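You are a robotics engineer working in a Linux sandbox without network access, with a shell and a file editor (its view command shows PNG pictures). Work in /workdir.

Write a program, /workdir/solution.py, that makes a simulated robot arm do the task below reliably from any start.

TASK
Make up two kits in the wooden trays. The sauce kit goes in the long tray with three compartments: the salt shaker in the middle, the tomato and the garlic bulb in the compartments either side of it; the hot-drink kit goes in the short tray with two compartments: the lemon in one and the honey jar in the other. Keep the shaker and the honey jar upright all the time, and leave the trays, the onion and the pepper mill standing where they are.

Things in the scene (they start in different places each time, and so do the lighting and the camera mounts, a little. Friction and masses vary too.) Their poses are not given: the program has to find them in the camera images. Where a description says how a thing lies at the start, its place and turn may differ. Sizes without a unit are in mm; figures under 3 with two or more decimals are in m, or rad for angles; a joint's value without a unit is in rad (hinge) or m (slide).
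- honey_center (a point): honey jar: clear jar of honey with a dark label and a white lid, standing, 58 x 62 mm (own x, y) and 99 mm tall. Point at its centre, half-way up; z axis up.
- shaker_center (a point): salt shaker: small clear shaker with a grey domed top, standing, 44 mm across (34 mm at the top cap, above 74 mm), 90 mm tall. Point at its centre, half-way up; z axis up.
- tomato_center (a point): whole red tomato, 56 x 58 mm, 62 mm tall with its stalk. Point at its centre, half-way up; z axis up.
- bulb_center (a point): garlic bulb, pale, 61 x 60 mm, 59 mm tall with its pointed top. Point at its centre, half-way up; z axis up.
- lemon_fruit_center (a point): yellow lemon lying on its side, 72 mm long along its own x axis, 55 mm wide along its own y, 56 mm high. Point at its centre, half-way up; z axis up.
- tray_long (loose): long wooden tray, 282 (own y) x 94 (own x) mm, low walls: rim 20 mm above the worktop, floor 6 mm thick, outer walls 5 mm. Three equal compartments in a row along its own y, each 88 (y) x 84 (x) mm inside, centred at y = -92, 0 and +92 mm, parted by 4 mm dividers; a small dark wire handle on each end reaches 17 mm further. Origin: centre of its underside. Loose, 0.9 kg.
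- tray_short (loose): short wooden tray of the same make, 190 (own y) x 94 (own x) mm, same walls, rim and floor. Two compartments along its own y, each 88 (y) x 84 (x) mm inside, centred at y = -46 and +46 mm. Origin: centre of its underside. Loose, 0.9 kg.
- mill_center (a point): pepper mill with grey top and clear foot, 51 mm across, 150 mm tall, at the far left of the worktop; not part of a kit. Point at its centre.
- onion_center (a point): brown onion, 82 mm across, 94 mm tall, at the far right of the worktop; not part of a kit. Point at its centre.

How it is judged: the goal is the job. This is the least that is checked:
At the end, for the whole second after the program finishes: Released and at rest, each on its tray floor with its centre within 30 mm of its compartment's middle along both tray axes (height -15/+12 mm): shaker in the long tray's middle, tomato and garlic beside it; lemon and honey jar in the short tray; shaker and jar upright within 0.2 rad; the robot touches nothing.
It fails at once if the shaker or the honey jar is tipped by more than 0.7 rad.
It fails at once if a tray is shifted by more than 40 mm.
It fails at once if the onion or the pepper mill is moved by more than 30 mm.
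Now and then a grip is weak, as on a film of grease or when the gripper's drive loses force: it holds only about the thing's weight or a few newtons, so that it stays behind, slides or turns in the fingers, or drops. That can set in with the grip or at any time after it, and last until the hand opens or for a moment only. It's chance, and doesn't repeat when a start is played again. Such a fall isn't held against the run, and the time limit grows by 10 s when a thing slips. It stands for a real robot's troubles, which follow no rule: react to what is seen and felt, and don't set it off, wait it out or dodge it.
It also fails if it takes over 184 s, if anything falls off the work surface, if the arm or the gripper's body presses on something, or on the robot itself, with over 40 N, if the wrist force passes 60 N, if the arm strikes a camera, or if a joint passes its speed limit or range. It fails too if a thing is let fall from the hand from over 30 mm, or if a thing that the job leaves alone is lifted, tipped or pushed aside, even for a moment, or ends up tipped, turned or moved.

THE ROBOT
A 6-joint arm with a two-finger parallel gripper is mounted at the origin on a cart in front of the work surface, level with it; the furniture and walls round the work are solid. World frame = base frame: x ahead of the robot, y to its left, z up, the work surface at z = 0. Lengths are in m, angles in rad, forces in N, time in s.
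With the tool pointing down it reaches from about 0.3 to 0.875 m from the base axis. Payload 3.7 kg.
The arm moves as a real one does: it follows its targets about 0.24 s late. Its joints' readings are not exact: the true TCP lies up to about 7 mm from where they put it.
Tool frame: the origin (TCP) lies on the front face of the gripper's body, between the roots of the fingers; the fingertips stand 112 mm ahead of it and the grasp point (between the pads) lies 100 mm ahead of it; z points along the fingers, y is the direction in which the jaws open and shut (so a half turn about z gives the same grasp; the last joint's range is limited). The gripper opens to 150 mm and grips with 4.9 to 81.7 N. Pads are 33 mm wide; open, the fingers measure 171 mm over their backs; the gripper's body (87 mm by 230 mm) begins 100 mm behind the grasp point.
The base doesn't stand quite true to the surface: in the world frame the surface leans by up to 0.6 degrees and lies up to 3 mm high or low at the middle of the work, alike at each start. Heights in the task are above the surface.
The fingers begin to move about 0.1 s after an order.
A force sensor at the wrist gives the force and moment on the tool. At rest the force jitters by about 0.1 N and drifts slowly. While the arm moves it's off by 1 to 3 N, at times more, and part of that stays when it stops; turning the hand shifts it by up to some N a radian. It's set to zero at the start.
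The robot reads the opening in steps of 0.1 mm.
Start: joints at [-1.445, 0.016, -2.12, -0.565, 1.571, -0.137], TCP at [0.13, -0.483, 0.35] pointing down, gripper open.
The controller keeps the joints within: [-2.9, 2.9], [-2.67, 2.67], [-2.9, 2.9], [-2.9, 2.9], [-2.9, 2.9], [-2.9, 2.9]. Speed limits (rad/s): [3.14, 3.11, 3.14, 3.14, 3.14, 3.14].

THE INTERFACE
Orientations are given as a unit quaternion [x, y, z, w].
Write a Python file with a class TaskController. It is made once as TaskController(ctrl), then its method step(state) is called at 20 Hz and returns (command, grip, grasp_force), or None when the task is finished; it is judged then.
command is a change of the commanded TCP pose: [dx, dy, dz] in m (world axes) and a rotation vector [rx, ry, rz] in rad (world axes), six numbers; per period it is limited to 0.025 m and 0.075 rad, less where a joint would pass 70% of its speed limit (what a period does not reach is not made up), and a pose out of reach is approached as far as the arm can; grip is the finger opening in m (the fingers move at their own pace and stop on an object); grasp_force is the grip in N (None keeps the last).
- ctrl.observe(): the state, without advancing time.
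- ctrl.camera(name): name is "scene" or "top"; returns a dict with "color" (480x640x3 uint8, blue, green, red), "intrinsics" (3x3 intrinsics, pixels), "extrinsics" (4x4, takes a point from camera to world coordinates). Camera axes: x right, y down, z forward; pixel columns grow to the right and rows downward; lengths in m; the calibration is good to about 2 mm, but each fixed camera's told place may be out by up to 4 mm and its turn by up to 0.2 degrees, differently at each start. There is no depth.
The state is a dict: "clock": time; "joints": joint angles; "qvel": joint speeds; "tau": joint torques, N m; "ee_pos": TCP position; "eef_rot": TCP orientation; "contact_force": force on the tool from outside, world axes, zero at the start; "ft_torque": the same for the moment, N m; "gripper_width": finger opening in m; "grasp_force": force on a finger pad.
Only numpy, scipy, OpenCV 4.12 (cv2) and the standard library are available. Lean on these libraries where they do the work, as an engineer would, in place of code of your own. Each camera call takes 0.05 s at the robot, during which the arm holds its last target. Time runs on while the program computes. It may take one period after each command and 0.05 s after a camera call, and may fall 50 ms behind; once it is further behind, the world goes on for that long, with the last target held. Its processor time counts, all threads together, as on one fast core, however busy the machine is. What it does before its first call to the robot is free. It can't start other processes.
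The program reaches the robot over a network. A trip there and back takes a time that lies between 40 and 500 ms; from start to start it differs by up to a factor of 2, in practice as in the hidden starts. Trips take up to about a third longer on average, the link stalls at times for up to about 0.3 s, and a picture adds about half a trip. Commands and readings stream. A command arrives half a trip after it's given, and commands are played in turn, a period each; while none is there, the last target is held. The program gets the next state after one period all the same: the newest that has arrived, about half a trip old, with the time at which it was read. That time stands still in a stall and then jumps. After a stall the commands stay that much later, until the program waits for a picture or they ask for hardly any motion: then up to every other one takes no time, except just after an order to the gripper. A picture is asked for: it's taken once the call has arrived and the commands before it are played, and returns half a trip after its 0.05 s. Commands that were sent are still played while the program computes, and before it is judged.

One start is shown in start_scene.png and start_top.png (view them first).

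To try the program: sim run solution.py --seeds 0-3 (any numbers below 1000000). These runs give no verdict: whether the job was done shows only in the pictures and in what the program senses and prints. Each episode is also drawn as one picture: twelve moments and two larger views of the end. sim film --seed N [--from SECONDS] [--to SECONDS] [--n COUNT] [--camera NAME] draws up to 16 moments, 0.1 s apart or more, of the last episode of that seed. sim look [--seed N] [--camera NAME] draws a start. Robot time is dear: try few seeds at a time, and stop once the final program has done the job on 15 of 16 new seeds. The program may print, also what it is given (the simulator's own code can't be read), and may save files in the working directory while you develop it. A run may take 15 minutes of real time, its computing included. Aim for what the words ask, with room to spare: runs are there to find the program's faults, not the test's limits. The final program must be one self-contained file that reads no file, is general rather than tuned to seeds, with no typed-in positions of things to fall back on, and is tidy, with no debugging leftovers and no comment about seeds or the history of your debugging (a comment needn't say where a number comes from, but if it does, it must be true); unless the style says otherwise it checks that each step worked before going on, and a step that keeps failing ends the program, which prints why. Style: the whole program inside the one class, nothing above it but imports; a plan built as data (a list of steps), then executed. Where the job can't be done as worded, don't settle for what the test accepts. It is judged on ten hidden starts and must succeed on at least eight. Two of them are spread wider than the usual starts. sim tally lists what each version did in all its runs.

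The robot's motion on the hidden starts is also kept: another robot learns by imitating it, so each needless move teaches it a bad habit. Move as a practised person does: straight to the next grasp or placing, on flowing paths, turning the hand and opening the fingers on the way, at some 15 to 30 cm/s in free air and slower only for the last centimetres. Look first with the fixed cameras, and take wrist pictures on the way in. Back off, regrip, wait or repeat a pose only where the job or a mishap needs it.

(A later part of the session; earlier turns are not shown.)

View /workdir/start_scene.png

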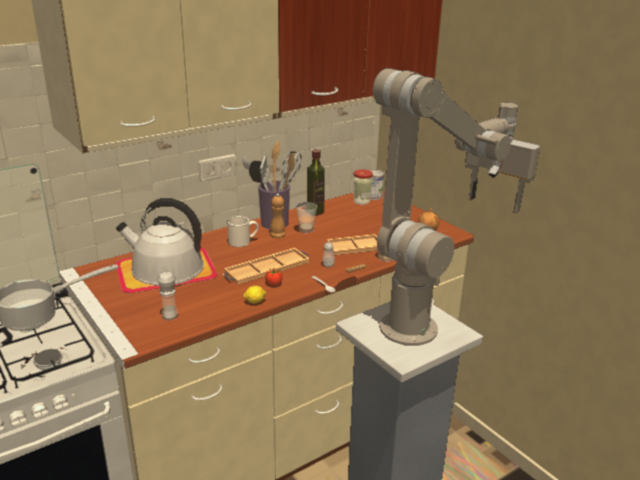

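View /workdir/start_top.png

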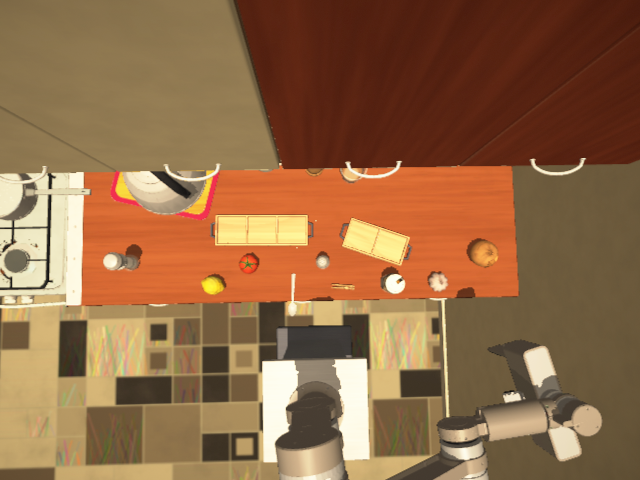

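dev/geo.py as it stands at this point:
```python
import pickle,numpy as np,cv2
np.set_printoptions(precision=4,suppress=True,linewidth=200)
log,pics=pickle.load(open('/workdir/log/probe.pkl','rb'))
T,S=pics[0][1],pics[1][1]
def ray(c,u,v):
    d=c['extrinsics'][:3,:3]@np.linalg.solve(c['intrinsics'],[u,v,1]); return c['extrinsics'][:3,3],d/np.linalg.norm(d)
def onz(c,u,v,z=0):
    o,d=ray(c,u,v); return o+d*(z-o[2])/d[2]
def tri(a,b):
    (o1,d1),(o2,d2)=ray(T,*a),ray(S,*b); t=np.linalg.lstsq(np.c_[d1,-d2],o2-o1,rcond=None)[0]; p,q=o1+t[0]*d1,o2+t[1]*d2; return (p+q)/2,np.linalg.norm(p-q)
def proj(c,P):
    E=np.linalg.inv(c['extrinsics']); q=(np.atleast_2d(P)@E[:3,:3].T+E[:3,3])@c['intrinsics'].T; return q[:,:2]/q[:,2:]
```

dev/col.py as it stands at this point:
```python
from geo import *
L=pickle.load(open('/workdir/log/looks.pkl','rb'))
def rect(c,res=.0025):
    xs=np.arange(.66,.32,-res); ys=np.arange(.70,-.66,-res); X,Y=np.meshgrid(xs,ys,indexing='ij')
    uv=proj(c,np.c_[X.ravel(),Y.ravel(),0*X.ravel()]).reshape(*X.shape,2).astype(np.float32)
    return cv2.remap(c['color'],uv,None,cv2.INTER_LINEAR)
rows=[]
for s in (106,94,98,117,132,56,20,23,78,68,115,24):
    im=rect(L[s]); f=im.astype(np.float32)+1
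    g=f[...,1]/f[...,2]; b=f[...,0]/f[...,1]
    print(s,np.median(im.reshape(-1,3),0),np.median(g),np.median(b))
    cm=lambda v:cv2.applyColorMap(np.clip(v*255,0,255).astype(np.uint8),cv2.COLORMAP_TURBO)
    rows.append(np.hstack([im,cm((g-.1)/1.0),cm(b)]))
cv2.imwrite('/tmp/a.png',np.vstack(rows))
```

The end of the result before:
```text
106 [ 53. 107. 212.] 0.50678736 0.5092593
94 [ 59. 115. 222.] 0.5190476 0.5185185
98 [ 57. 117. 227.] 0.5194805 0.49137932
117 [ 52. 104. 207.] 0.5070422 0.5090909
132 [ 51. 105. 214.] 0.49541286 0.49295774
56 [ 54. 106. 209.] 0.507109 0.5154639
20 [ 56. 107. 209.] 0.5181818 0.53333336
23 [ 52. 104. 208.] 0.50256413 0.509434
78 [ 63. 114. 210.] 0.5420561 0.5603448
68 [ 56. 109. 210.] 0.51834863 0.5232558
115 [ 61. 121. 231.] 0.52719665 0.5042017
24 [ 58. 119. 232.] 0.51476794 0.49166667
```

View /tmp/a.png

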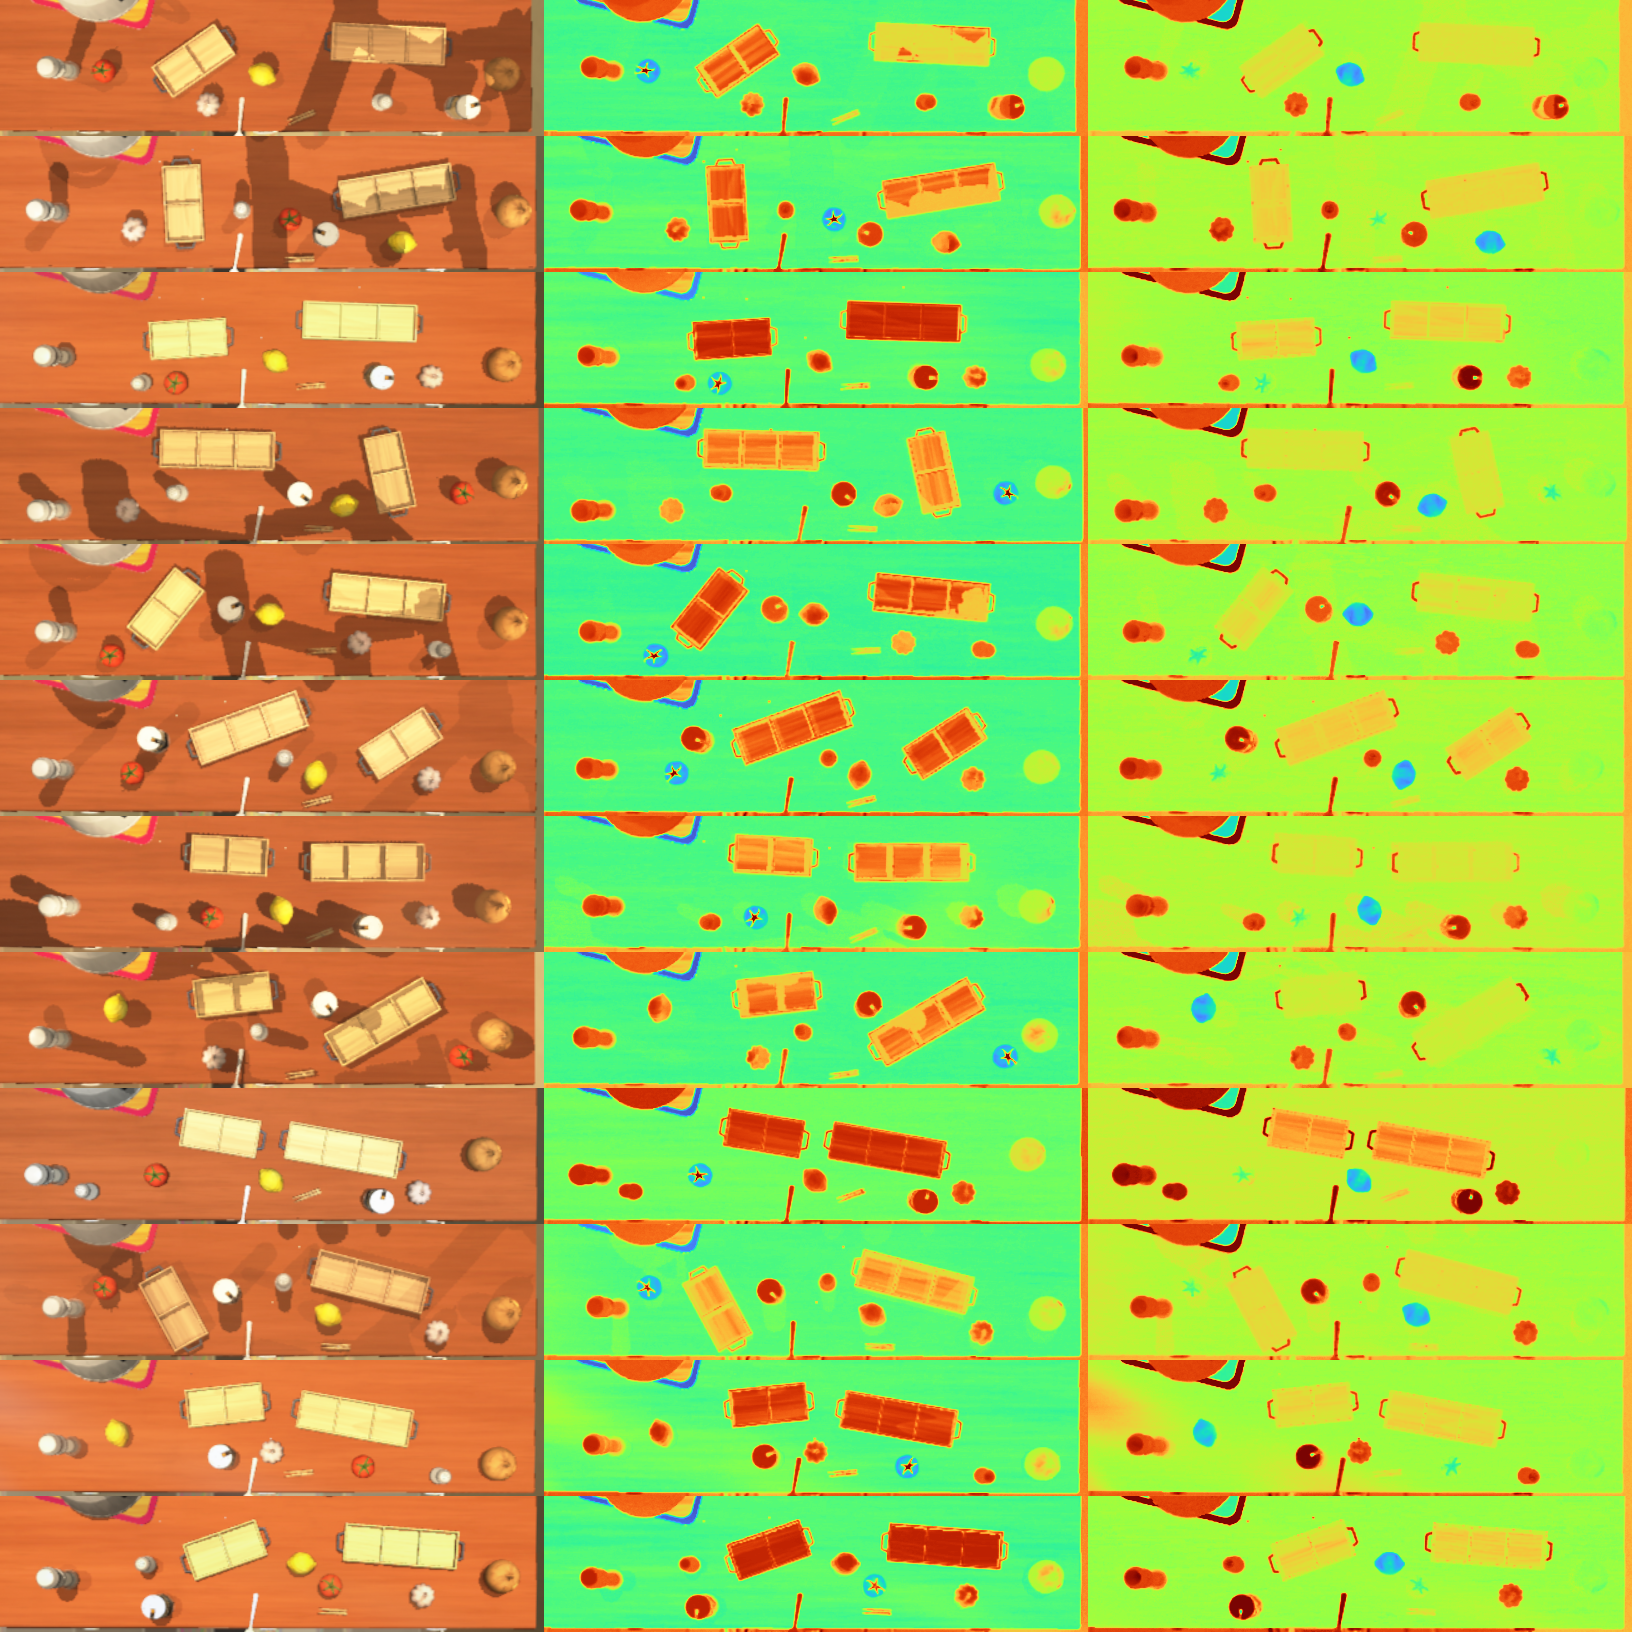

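```bash
cd /workdir/dev; cat > perc.py <<'E'
import itertools
import cv2
import numpy as np
from scipy import ndimage, optimize


class TaskController:
    SHAPES = {
        "tomato": dict(half=(0.0285, 0.0285), colour="red", height=0.062,
                       profile=((0.012, 0.85), (0.026, 1.0), (0.040, 0.85))),
        "lemon": dict(half=(0.0345, 0.0275), colour="yellow", height=0.056,
                      profile=((0.014, 0.85), (0.028, 1.0), (0.042, 0.85))),
        "garlic": dict(half=(0.030, 0.030), colour="pale", height=0.059,
                       profile=((0.010, 0.85), (0.022, 1.0), (0.034, 0.85))),
        "shaker": dict(half=(0.022, 0.022), colour="pale", height=0.090,
                       profile=((0.003, 0.95), (0.030, 1.0), (0.082, 0.77))),
        "jar": dict(half=(0.029, 0.029), colour="pale", height=0.099,
                    profile=((0.003, 1.0), (0.097, 0.98))),
        "mill": dict(half=(0.0255, 0.0255), colour="pale", height=0.150,
                     profile=((0.003, 0.95), (0.135, 0.95))),
        "onion": dict(half=(0.041, 0.041), colour="brown", height=0.094,
                      profile=((0.020, 0.85), (0.040, 1.0), (0.060, 0.85))),
        "long tray": dict(half=(0.047, 0.141), colour="wood", height=0.020, box=True,
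                          profile=((0.0, 1.0), (0.020, 1.0))),
        "short tray": dict(half=(0.047, 0.095), colour="wood", height=0.020, box=True,
                           profile=((0.0, 1.0), (0.020, 1.0))),
        "lid": dict(half=(0.0285, 0.0285), colour="bright", profile=((0.097, 1.0),)),
        "hand": dict(half=(0.0265, 0.115), colour="pale", box=True, profile=((0.0, 1.0), (0.105, 1.0))),
    }
    CELL = 0.002
    MAP_ORIGIN = np.array([0.20, -0.80])
    MAP_SIZE = (290, 820)

    def take_view(self, shot):
        to_camera = np.linalg.inv(shot["extrinsics"])
        plane = np.array([[0, self.CELL, self.MAP_ORIGIN[0]], [self.CELL, 0, self.MAP_ORIGIN[1]], [0, 0, 0], [0, 0, 1]])
        warp = shot["intrinsics"] @ to_camera[:3] @ plane
        image = cv2.warpPerspective(shot["color"], warp, self.MAP_SIZE[::-1], flags=cv2.INTER_LINEAR | cv2.WARP_INVERSE_MAP)
        blue, green, red = cv2.split(image.astype(np.float32) + 1)
        gr, bg = green / red, blue / green
        top = (gr > 0.35) & (gr < 0.65) & (red > 100)
        gr, bg = gr / np.median(gr[top]), bg / np.median(bg[top])
        ramp = lambda v, a, b: np.clip((v - a) / (b - a), 0, 1)
        self.image=image
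        self.eye = shot["extrinsics"][:3, 3]
        self.maps = {
            "red": ramp(gr, 0.90, 0.72) * ramp(bg, 1.5, 1.3),
            "yellow": ramp(bg, 0.88, 0.68) * ramp(gr, 1.1, 1.3),
            "pale": ramp(bg, 1.30, 1.55) * ramp(gr, 1.1, 1.3),
            "wood": ramp(gr, 1.15, 1.38) * ramp(bg, 1.55, 1.38) * ramp(bg, 0.85, 1.0),
            "brown": ramp(gr, 1.08, 1.2) * ramp(bg, 1.22, 1.1) * ramp(bg, 0.7, 0.85),
            "bright": np.log(blue) / 1.5,
            "pink": bg/gr,
            "gr":gr,"bg":bg,
        }

    def sample(self, colour, points):
        cells = np.moveaxis((points - self.MAP_ORIGIN) / self.CELL, -1, 0)
        return ndimage.map_coordinates(self.maps[colour], cells, order=1, mode="nearest")

    def rim(self, name, count=32):
        shape = self.SHAPES[name]
        half = np.array(shape["half"])
        if shape.get("box"):
            points, normals = [], []
            for axis, sign in itertools.product((0, 1), (-1, 1)):
                n = np.eye(2)[axis] * sign
                along = np.linspace(-1, 1, int(half[1 - axis] / 0.005) + 4)[1:-1]
                points += [half * (n + t * np.eye(2)[1 - axis]) for t in along]
                normals += [n] * len(along)
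            return np.array(points), np.array(normals)
        angle = np.arange(count) * 2 * np.pi / count
        normals = np.c_[np.cos(angle), np.sin(angle)]
        return half ** 2 * normals / np.linalg.norm(half * normals, axis=1, keepdims=True), normals

    def turn(self, points, yaw):
        c, s = np.cos(yaw), np.sin(yaw)
        x, y = points[..., 0], points[..., 1]
        return np.stack([c * x - s * y, s * x + c * y], -1)

    def silhouette(self, name, poses, base=0.0):
        if not hasattr(self,'rims'): self.rims={n:self.rim(n) for n in self.SHAPES}
        points, normals = (self.turn(a, poses[:, 2:]) for a in self.rims[name])
        z, scale = np.array(self.SHAPES[name]["profile"]).T[:, :, None, None, None]
        rings = poses[:, None, :2] + scale * points - self.eye[:2]
        rings = self.eye[:2] + rings * self.eye[2] / (self.eye[2] - z - base)
        outer = (rings * normals).sum(-1, keepdims=True).argmax(0)
        return np.take_along_axis(rings, outer[None], 0)[0], normals

    def match(self, name, poses, base=0.0, depths=(0.0015, 0.003, 0.005)):
        edge, normals = self.silhouette(name, np.atleast_2d(poses), base)
        step = np.array(depths)[:, None, None, None] * normals
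        inside, outside = self.sample(self.SHAPES[name]["colour"], np.array([edge - step, edge + step]))
        return (inside - outside).mean((0, 2))

    def refine(self, name, pose, base=0.0):
        half = self.SHAPES[name]["half"]
        spread = np.diag([0.003, 0.003, 0.005 / max(half)])[:2 if half[0] == half[1] else 3]
        fit = optimize.minimize(lambda d: -self.match(name, pose + d @ spread, base)[0], np.zeros(len(spread)),
                                method="Nelder-Mead", options=dict(xatol=0.05, fatol=0.002, initial_simplex=np.eye(len(spread) + 1, len(spread), -1)))
        return pose + fit.x @ spread, -fit.fun

    def candidates(self, name, count):
        shape = self.SHAPES[name]
        half = shape["half"]
        stride = 3 if shape.get("box") else 2
        filled = cv2.blur(self.maps[shape["colour"]], (int(1.4 * min(half) / self.CELL),) * 2)
        spots = np.argwhere((filled > (0.8 if shape.get("box") else 0.45))[::stride, ::stride] & self.area[::stride, ::stride]) * stride * self.CELL + self.MAP_ORIGIN
        middle = np.mean(shape["profile"], 0)[0]
        spots = self.eye[:2] + (spots - self.eye[:2]) * (1 - middle / self.eye[2])
        yaws = [0] if half[0] == half[1] else np.arange(0, np.pi, 0.012 / max(half))
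        poses = np.c_[np.repeat(spots, len(yaws), 0), np.tile(yaws, len(spots))]
        score = self.match(name, poses, depths=(0.006,))
        found = []
        while len(poses) and len(found) < count:
            best = poses[score.argmax()]
            found.append(self.refine(name, best))
            far = np.linalg.norm(poses[:, :2] - best[:2], axis=1) > 0.04
            poses, score = poses[far], score[far]
        return found
E
cat > t1.py <<'E'
from geo import *
from perc import TaskController as TC
import time
L=pickle.load(open('/workdir/log/looks.pkl','rb'))
t=TC(); R={}
for s in range(0,140):
    t0=time.process_time()
    t.take_view(L[s]); t.area=np.zeros(t.MAP_SIZE,bool); t.area[72:225,85:740]=1
    R[s]={}
    for n in t.SHAPES:
        if n in('lid','hand'): continue
        R[s][n]=t.candidates(n,4 if t.SHAPES[n]['colour']=='pale' else 2)
    if s<14:
        print(s,round(time.process_time()-t0,2))
        for n,c in R[s].items(): print('  ',n,[(p.round(3)[:2].tolist(),round(float(q),2)) for p,q in c])
for n in R[0]:
    a=np.array([[c[1] for c in R[s][n][:2]]+[0]*(2-len(R[s][n][:2])) for s in R]); print(n,'best',np.percentile(a[:,0],[0,5,50]),'second',np.percentile(a[:,1],[50,95,100]))
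E
python3 t1.py
```

```text
0 1.93
   tomato [([0.397, -0.171], 0.79)]
   lemon [([0.426, -0.325], 0.89), ([0.633, 0.354], 0.35)]
   garlic [([0.425, 0.377], 0.78), ([0.422, 0.298], 0.77), ([0.467, 0.581], 0.6), ([0.467, 0.538], 0.27)]
   shaker [([0.435, 0.007], 0.87), ([0.421, 0.372], 0.61), ([0.466, 0.569], 0.52), ([0.414, 0.295], 0.46)]
   jar [([0.422, 0.284], 0.77), ([0.464, 0.549], 0.59), ([0.425, 0.381], 0.41), ([0.444, 0.005], 0.26)]
   mill [([0.463, 0.538], 0.77), ([0.421, 0.279], 0.67), ([0.439, 0.006], 0.34), ([0.425, 0.376], 0.36)]
   onion [([0.46, -0.513], 0.85), ([0.46, -0.513], 0.85)]
   long tray [([0.541, 0.185], 0.92), ([0.504, -0.108], 0.6)]
   short tray [([0.504, -0.153], 0.94), ([0.546, 0.139], 0.78)]
1 1.08
   tomato [([0.473, 0.064], 0.85)]
   lemon [([0.546, 0.018], 0.86), ([0.637, 0.351], 0.38)]
   garlic [([0.413, -0.359], 0.78), ([0.406, -0.272], 0.76), ([0.413, 0.588], 0.62), ([0.369, 0.372], 0.41)]
   shaker [([0.377, 0.37], 0.57), ([0.416, -0.355], 0.62), ([0.416, 0.575], 0.48), ([0.396, -0.267], 0.37)]
   jar [([0.414, 0.555], 0.63), ([0.407, -0.259], 0.77), ([0.414, -0.339], 0.42), ([0.379, 0.381], 0.26)]
   mill [([0.414, 0.544], 0.82), ([0.406, -0.254], 0.6), ([0.376, 0.376], 0.42), ([0.413, -0.357], 0.36)]
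   onion [([0.479, -0.566], 0.81), ([0.53, -0.088], 0.2)]
   long tray [([0.52, -0.195], 0.89), ([0.506, 0.193], 0.61)]
   short tray [([0.468, 0.216], 0.91), ([0.52, -0.148], 0.75)]
2 1.72
   tomato [([0.419, 0.268], 0.85)]
   lemon [([0.435, -0.083], 0.86), ([0.635, 0.354], 0.37)]
   garlic [([0.492, -0.468], 0.72), ([0.417, 0.179], 0.72), ([0.482, 0.59], 0.59), ([0.427, -0.162], 0.3)]
   shaker [([0.417, -0.164], 0.9), ([0.488, -0.462], 0.59), ([0.481, 0.578], 0.54), ([0.424, 0.178], 0.42)]
   jar [([0.488, -0.444], 0.81), ([0.478, 0.558], 0.58), ([0.417, 0.168], 0.41), ([0.413, -0.174], 0.25)]
   mill [([0.476, 0.547], 0.76), ([0.418, 0.173], 0.46), ([0.486, -0.437], 0.62), ([0.42, -0.149], 0.35)]
   onion [([0.403, -0.54], 0.89), ([0.423, -0.503], 0.05)]
   long tray [([0.54, 0.174], 0.92), ([0.542, -0.193], 0.61)]
   short tray [([0.542, -0.148], 0.92), ([0.537, 0.127], 0.78)]
3 1.23
   tomato [([0.436, -0.403], 0.86)]
   lemon [([0.433, 0.228], 0.87), ([0.638, 0.349], 0.38)]
   garlic [([0.484, 0.481], 0.82), ([0.427, -0.191], 0.7), ([0.412, 0.589], 0.6), ([0.418, 0.544], 0.28)]
   shaker [([0.432, 0.017], 0.82), ([0.484, 0.475], 0.61), ([0.412, 0.577], 0.51), ([0.434, -0.189], 0.43)]
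   jar [([0.412, 0.557], 0.62), ([0.481, 0.456], 0.75), ([0.427, -0.179], 0.43), ([0.434, 0.027], 0.26)]
   mill [([0.413, 0.545], 0.82), ([0.427, -0.179], 0.54), ([0.48, 0.447], 0.62), ([0.434, 0.022], 0.34)]
   onion [([0.434, -0.56], 0.79), ([0.462, -0.581], 0.08)]
   long tray [([0.536, -0.19], 0.91), ([0.535, -0.146], 0.59)]
   short tray [([0.528, 0.157], 0.9), ([0.535, -0.144], 0.77)]
4 0.93
   tomato [([0.421, 0.217], 0.84)]
   lemon [([0.435, -0.063], 0.86)]
   garlic [([0.427, 0.381], 0.85), ([0.447, -0.366], 0.64), ([0.459, 0.585], 0.62), ([0.388, -0.266], 0.33)]
   shaker [([0.379, -0.265], 0.74), ([0.426, 0.376], 0.62), ([0.46, 0.572], 0.49), ([0.437, -0.36], 0.47)]
   jar [([0.446, -0.348], 0.91), ([0.457, 0.551], 0.62), ([0.427, 0.358], 0.47), ([0.373, -0.275], 0.26)]
   mill [([0.456, 0.541], 0.84), ([0.446, -0.342], 0.79), ([0.427, 0.351], 0.42), ([0.378, -0.271], 0.4)]
   onion [([0.454, -0.532], 0.86), ([0.474, -0.496], 0.05)]
   long tray [([0.541, -0.153], 0.89), ([0.541, -0.153], 0.89)]
   short tray [([0.527, 0.218], 0.92), ([0.54, -0.2], 0.75)]
5 1.33
   tomato [([0.391, -0.272], 0.85)]
   lemon [([0.519, -0.007], 0.87), ([0.635, 0.356], 0.22)]
   garlic [([0.429, 0.371], 0.78), ([0.444, -0.456], 0.7), ([0.406, 0.581], 0.59), ([0.48, 0.282], 0.34)]
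   shaker [([0.488, 0.278], 0.6), ([0.43, 0.366], 0.66), ([0.448, -0.449], 0.58), ([0.408, 0.569], 0.48)]
   jar [([0.405, 0.548], 0.65), ([0.442, -0.433], 0.76), ([0.429, 0.375], 0.44), ([0.491, 0.292], 0.26)]
   mill [([0.405, 0.539], 0.81), ([0.441, -0.425], 0.64), ([0.426, 0.343], 0.42), ([0.477, 0.257], 0.31)]
   onion [([0.423, -0.547], 0.82), ([0.436, -0.51], 0.05)]
   long tray [([0.537, -0.294], 0.91), ([0.503, 0.133], 0.56)]
   short tray [([0.534, 0.167], 0.9), ([0.552, -0.336], 0.74)]
6 1.52
   tomato [([0.513, -0.46], 0.81)]
   lemon [([0.468, -0.109], 0.81)]
   garlic [([0.435, -0.026], 0.83), ([0.428, 0.203], 0.66), ([0.433, 0.58], 0.56), ([0.409, 0.387], 0.43)]
   shaker [([0.417, 0.382], 0.79), ([0.435, 0.201], 0.5), ([0.435, 0.567], 0.52), ([0.445, -0.022], 0.34)]
   jar [([0.433, -0.026], 0.85), ([0.431, 0.547], 0.61), ([0.428, 0.188], 0.41), ([0.412, 0.393], 0.25)]
   mill [([0.431, 0.536], 0.7), ([0.429, -0.02], 0.43), ([0.428, 0.2], 0.41), ([0.417, 0.389], 0.37)]
   onion [([0.394, -0.494], 0.86), ([0.431, -0.507], 0.05)]
   long tray [([0.547, 0.18], 0.9), ([0.548, 0.219], 0.58)]
   short tray [([0.476, -0.276], 0.93), ([0.548, 0.226], 0.76)]
7 0.91
   tomato [([0.46, -0.011], 0.86)]
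   lemon [([0.407, 0.192], 0.87), ([0.639, 0.351], 0.38)]
   garlic [([0.403, 0.351], 0.83), ([0.425, 0.553], 0.61), ([0.414, -0.277], 0.64), ([0.402, -0.484], 0.37)]
   shaker [([0.407, -0.479], 0.84), ([0.407, 0.347], 0.64), ([0.422, 0.543], 0.47), ([0.423, -0.275], 0.39)]
   jar [([0.425, 0.522], 0.67), ([0.415, -0.262], 0.81), ([0.403, 0.355], 0.44), ([0.402, -0.487], 0.24)]
   mill [([0.425, 0.513], 0.91), ([0.415, -0.258], 0.64), ([0.405, 0.325], 0.4), ([0.407, -0.484], 0.36)]
   onion [([0.441, -0.559], 0.85), ([0.438, -0.518], 0.05)]
   long tray [([0.54, -0.267], 0.94), ([0.544, -0.306], 0.61)]
   short tray [([0.527, 0.168], 0.92), ([0.537, -0.221], 0.78)]
8 0.97
   tomato [([0.477, -0.088], 0.85)]
   lemon [([0.415, -0.276], 0.88)]
   garlic [([0.392, -0.17], 0.75), ([0.431, 0.436], 0.69), ([0.487, 0.573], 0.6), ([0.477, 0.532], 0.31)]
   shaker [([0.436, 0.239], 0.8), ([0.487, 0.561], 0.5), ([0.429, 0.431], 0.49), ([0.4, -0.171], 0.43)]
   jar [([0.482, 0.54], 0.64), ([0.429, 0.414], 0.78), ([0.393, -0.159], 0.43), ([0.442, 0.248], 0.25)]
   mill [([0.481, 0.531], 0.87), ([0.428, 0.407], 0.7), ([0.393, -0.159], 0.55), ([0.437, 0.245], 0.38)]
   onion [([0.462, -0.523], 0.85), ([0.441, -0.486], 0.05)]
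   long tray [([0.548, -0.315], 0.92), ([0.545, -0.345], 0.63)]
   short tray [([0.513, 0.088], 0.91), ([0.552, -0.269], 0.77)]
9 1.2
   tomato [([0.393, 0.37], 0.83)]
   lemon [([0.432, -0.018], 0.88), ([0.635, 0.348], 0.3)]
   garlic [([0.418, -0.353], 0.82), ([0.424, 0.292], 0.64), ([0.457, 0.578], 0.6), ([0.447, 0.535], 0.31)]
   shaker [([0.444, -0.139], 0.91), ([0.412, -0.35], 0.6), ([0.459, 0.566], 0.48), ([0.413, 0.287], 0.45)]
   jar [([0.453, 0.546], 0.61), ([0.421, 0.276], 0.83), ([0.418, -0.358], 0.43), ([0.449, -0.146], 0.27)]
   mill [([0.451, 0.535], 0.84), ([0.421, 0.271], 0.72), ([0.435, -0.129], 0.34), ([0.416, -0.33], 0.44)]
   onion [([0.404, -0.526], 0.88), ([0.404, -0.526], 0.88)]
   long tray [([0.549, -0.125], 0.91), ([0.435, 0.155], 0.6)]
   short tray [([0.479, 0.148], 0.91), ([0.553, -0.078], 0.77)]
10 0.95
   tomato [([0.414, 0.218], 0.73)]
   lemon [([0.428, -0.476], 0.87), ([0.637, 0.349], 0.38)]
   garlic [([0.496, 0.418], 0.86), ([0.43, -0.019], 0.6), ([0.426, 0.598], 0.57), ([0.394, -0.283], 0.38)]
   shaker [([0.384, -0.28], 0.84), ([0.492, 0.414], 0.59), ([0.428, 0.586], 0.5), ([0.425, -0.013], 0.37)]
   jar [([0.429, -0.018], 0.6), ([0.425, 0.566], 0.62), ([0.491, 0.397], 0.63), ([0.379, -0.288], 0.24)]
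   mill [([0.429, -0.018], 0.71), ([0.425, 0.555], 0.71), ([0.49, 0.389], 0.54), ([0.384, -0.284], 0.37)]
   onion [([0.523, -0.519], 0.86), ([0.558, -0.172], 0.27)]
   long tray [([0.557, 0.163], 0.91), ([0.558, 0.163], 0.88)]
   short tray [([0.531, -0.224], 0.92), ([0.56, 0.21], 0.76)]
11 1.26
   tomato [([0.495, 0.389], 0.85)]
   lemon [([0.403, -0.474], 0.87), ([0.632, 0.354], 0.37)]
   garlic [([0.428, 0.017], 0.86), ([0.401, 0.163], 0.74), ([0.429, 0.559], 0.6), ([0.381, -0.27], 0.34)]
   shaker [([0.39, -0.266], 0.74), ([0.43, 0.547], 0.48), ([0.409, 0.163], 0.41), ([0.435, 0.025], 0.33)]
   jar [([0.426, 0.017], 0.9), ([0.427, 0.527], 0.63), ([0.4, 0.165], 0.39), ([0.386, -0.277], 0.26)]
   mill [([0.426, 0.517], 0.72), ([0.401, 0.153], 0.55), ([0.43, 0.018], 0.41), ([0.389, -0.272], 0.4)]
   onion [([0.441, -0.559], 0.85), ([0.554, 0.25], 0.08)]
   long tray [([0.535, 0.185], 0.89), ([0.531, 0.141], 0.58)]
   short tray [([0.472, -0.189], 0.88), ([0.531, 0.138], 0.76)]
12 0.84
   tomato [([0.498, 0.408], 0.85)]
   lemon [([0.411, 0.209], 0.88), ([0.637, 0.355], 0.37)]
   garlic [([0.425, -0.347], 0.79), ([0.4, -0.177], 0.67), ([0.462, 0.597], 0.59), ([0.459, 0.555], 0.3)]
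   shaker [([0.47, 0.049], 0.83), ([0.427, -0.343], 0.62), ([0.463, 0.584], 0.49), ([0.412, -0.176], 0.34)]
   jar [([0.4, -0.169], 0.84), ([0.46, 0.564], 0.63), ([0.425, -0.327], 0.46), ([0.476, 0.057], 0.25)]
   mill [([0.459, 0.553], 0.8), ([0.4, -0.167], 0.65), ([0.424, -0.322], 0.44), ([0.464, 0.039], 0.33)]
   onion [([0.49, -0.537], 0.89), ([0.5, -0.574], 0.06)]
   long tray [([0.533, -0.301], 0.93), ([0.533, -0.339], 0.61)]
   short tray [([0.52, 0.237], 0.93), ([0.533, -0.256], 0.78)]
13 1.26
   tomato [([0.412, 0.367], 0.82)]
   lemon [([0.435, -0.14], 0.87), ([0.637, 0.347], 0.39)]
   garlic [([0.505, 0.11], 0.8), ([0.426, -0.387], 0.67), ([0.451, 0.594], 0.58), ([0.444, 0.548], 0.24)]
   shaker [([0.45, 0.026], 0.74), ([0.429, -0.383], 0.58), ([0.451, 0.58], 0.5), ([0.514, 0.106], 0.34)]
   jar [([0.502, 0.104], 0.73), ([0.449, 0.559], 0.59), ([0.425, -0.366], 0.42), ([0.458, 0.034], 0.24)]
   mill [([0.501, 0.103], 0.7), ([0.449, 0.548], 0.74), ([0.425, -0.361], 0.42), ([0.446, 0.016], 0.3)]
   onion [([0.42, -0.538], 0.84), ([0.516, -0.25], 0.25)]
   long tray [([0.54, -0.152], 0.9), ([0.536, -0.187], 0.62)]
   short tray [([0.496, 0.211], 0.89), ([0.545, -0.105], 0.77)]
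tomato best [0.     0.     0.8015] second [0. 0. 0.]
lemon best [0.6967 0.8365 0.8728] second [0.3664 0.3954 0.4102]
garlic best [0.6378 0.6767 0.7797] second [0.7094 0.8062 0.8351]
shaker best [0.4782 0.5848 0.8043] second [0.5765 0.6541 0.687 ]
jar best [0.5386 0.5746 0.737 ] second [0.6304 0.7884 0.8746]
mill best [0.5709 0.6459 0.7732] second [0.6024 0.7636 0.8095]
onion best [0.4722 0.7846 0.8608] second [0.1748 0.8648 0.9142]
long tray best [0.8306 0.8709 0.9148] second [0.5993 0.9208 0.9403]
short tray best [0.8448 0.8702 0.9136] second [0.7715 0.7855 0.7902]
```

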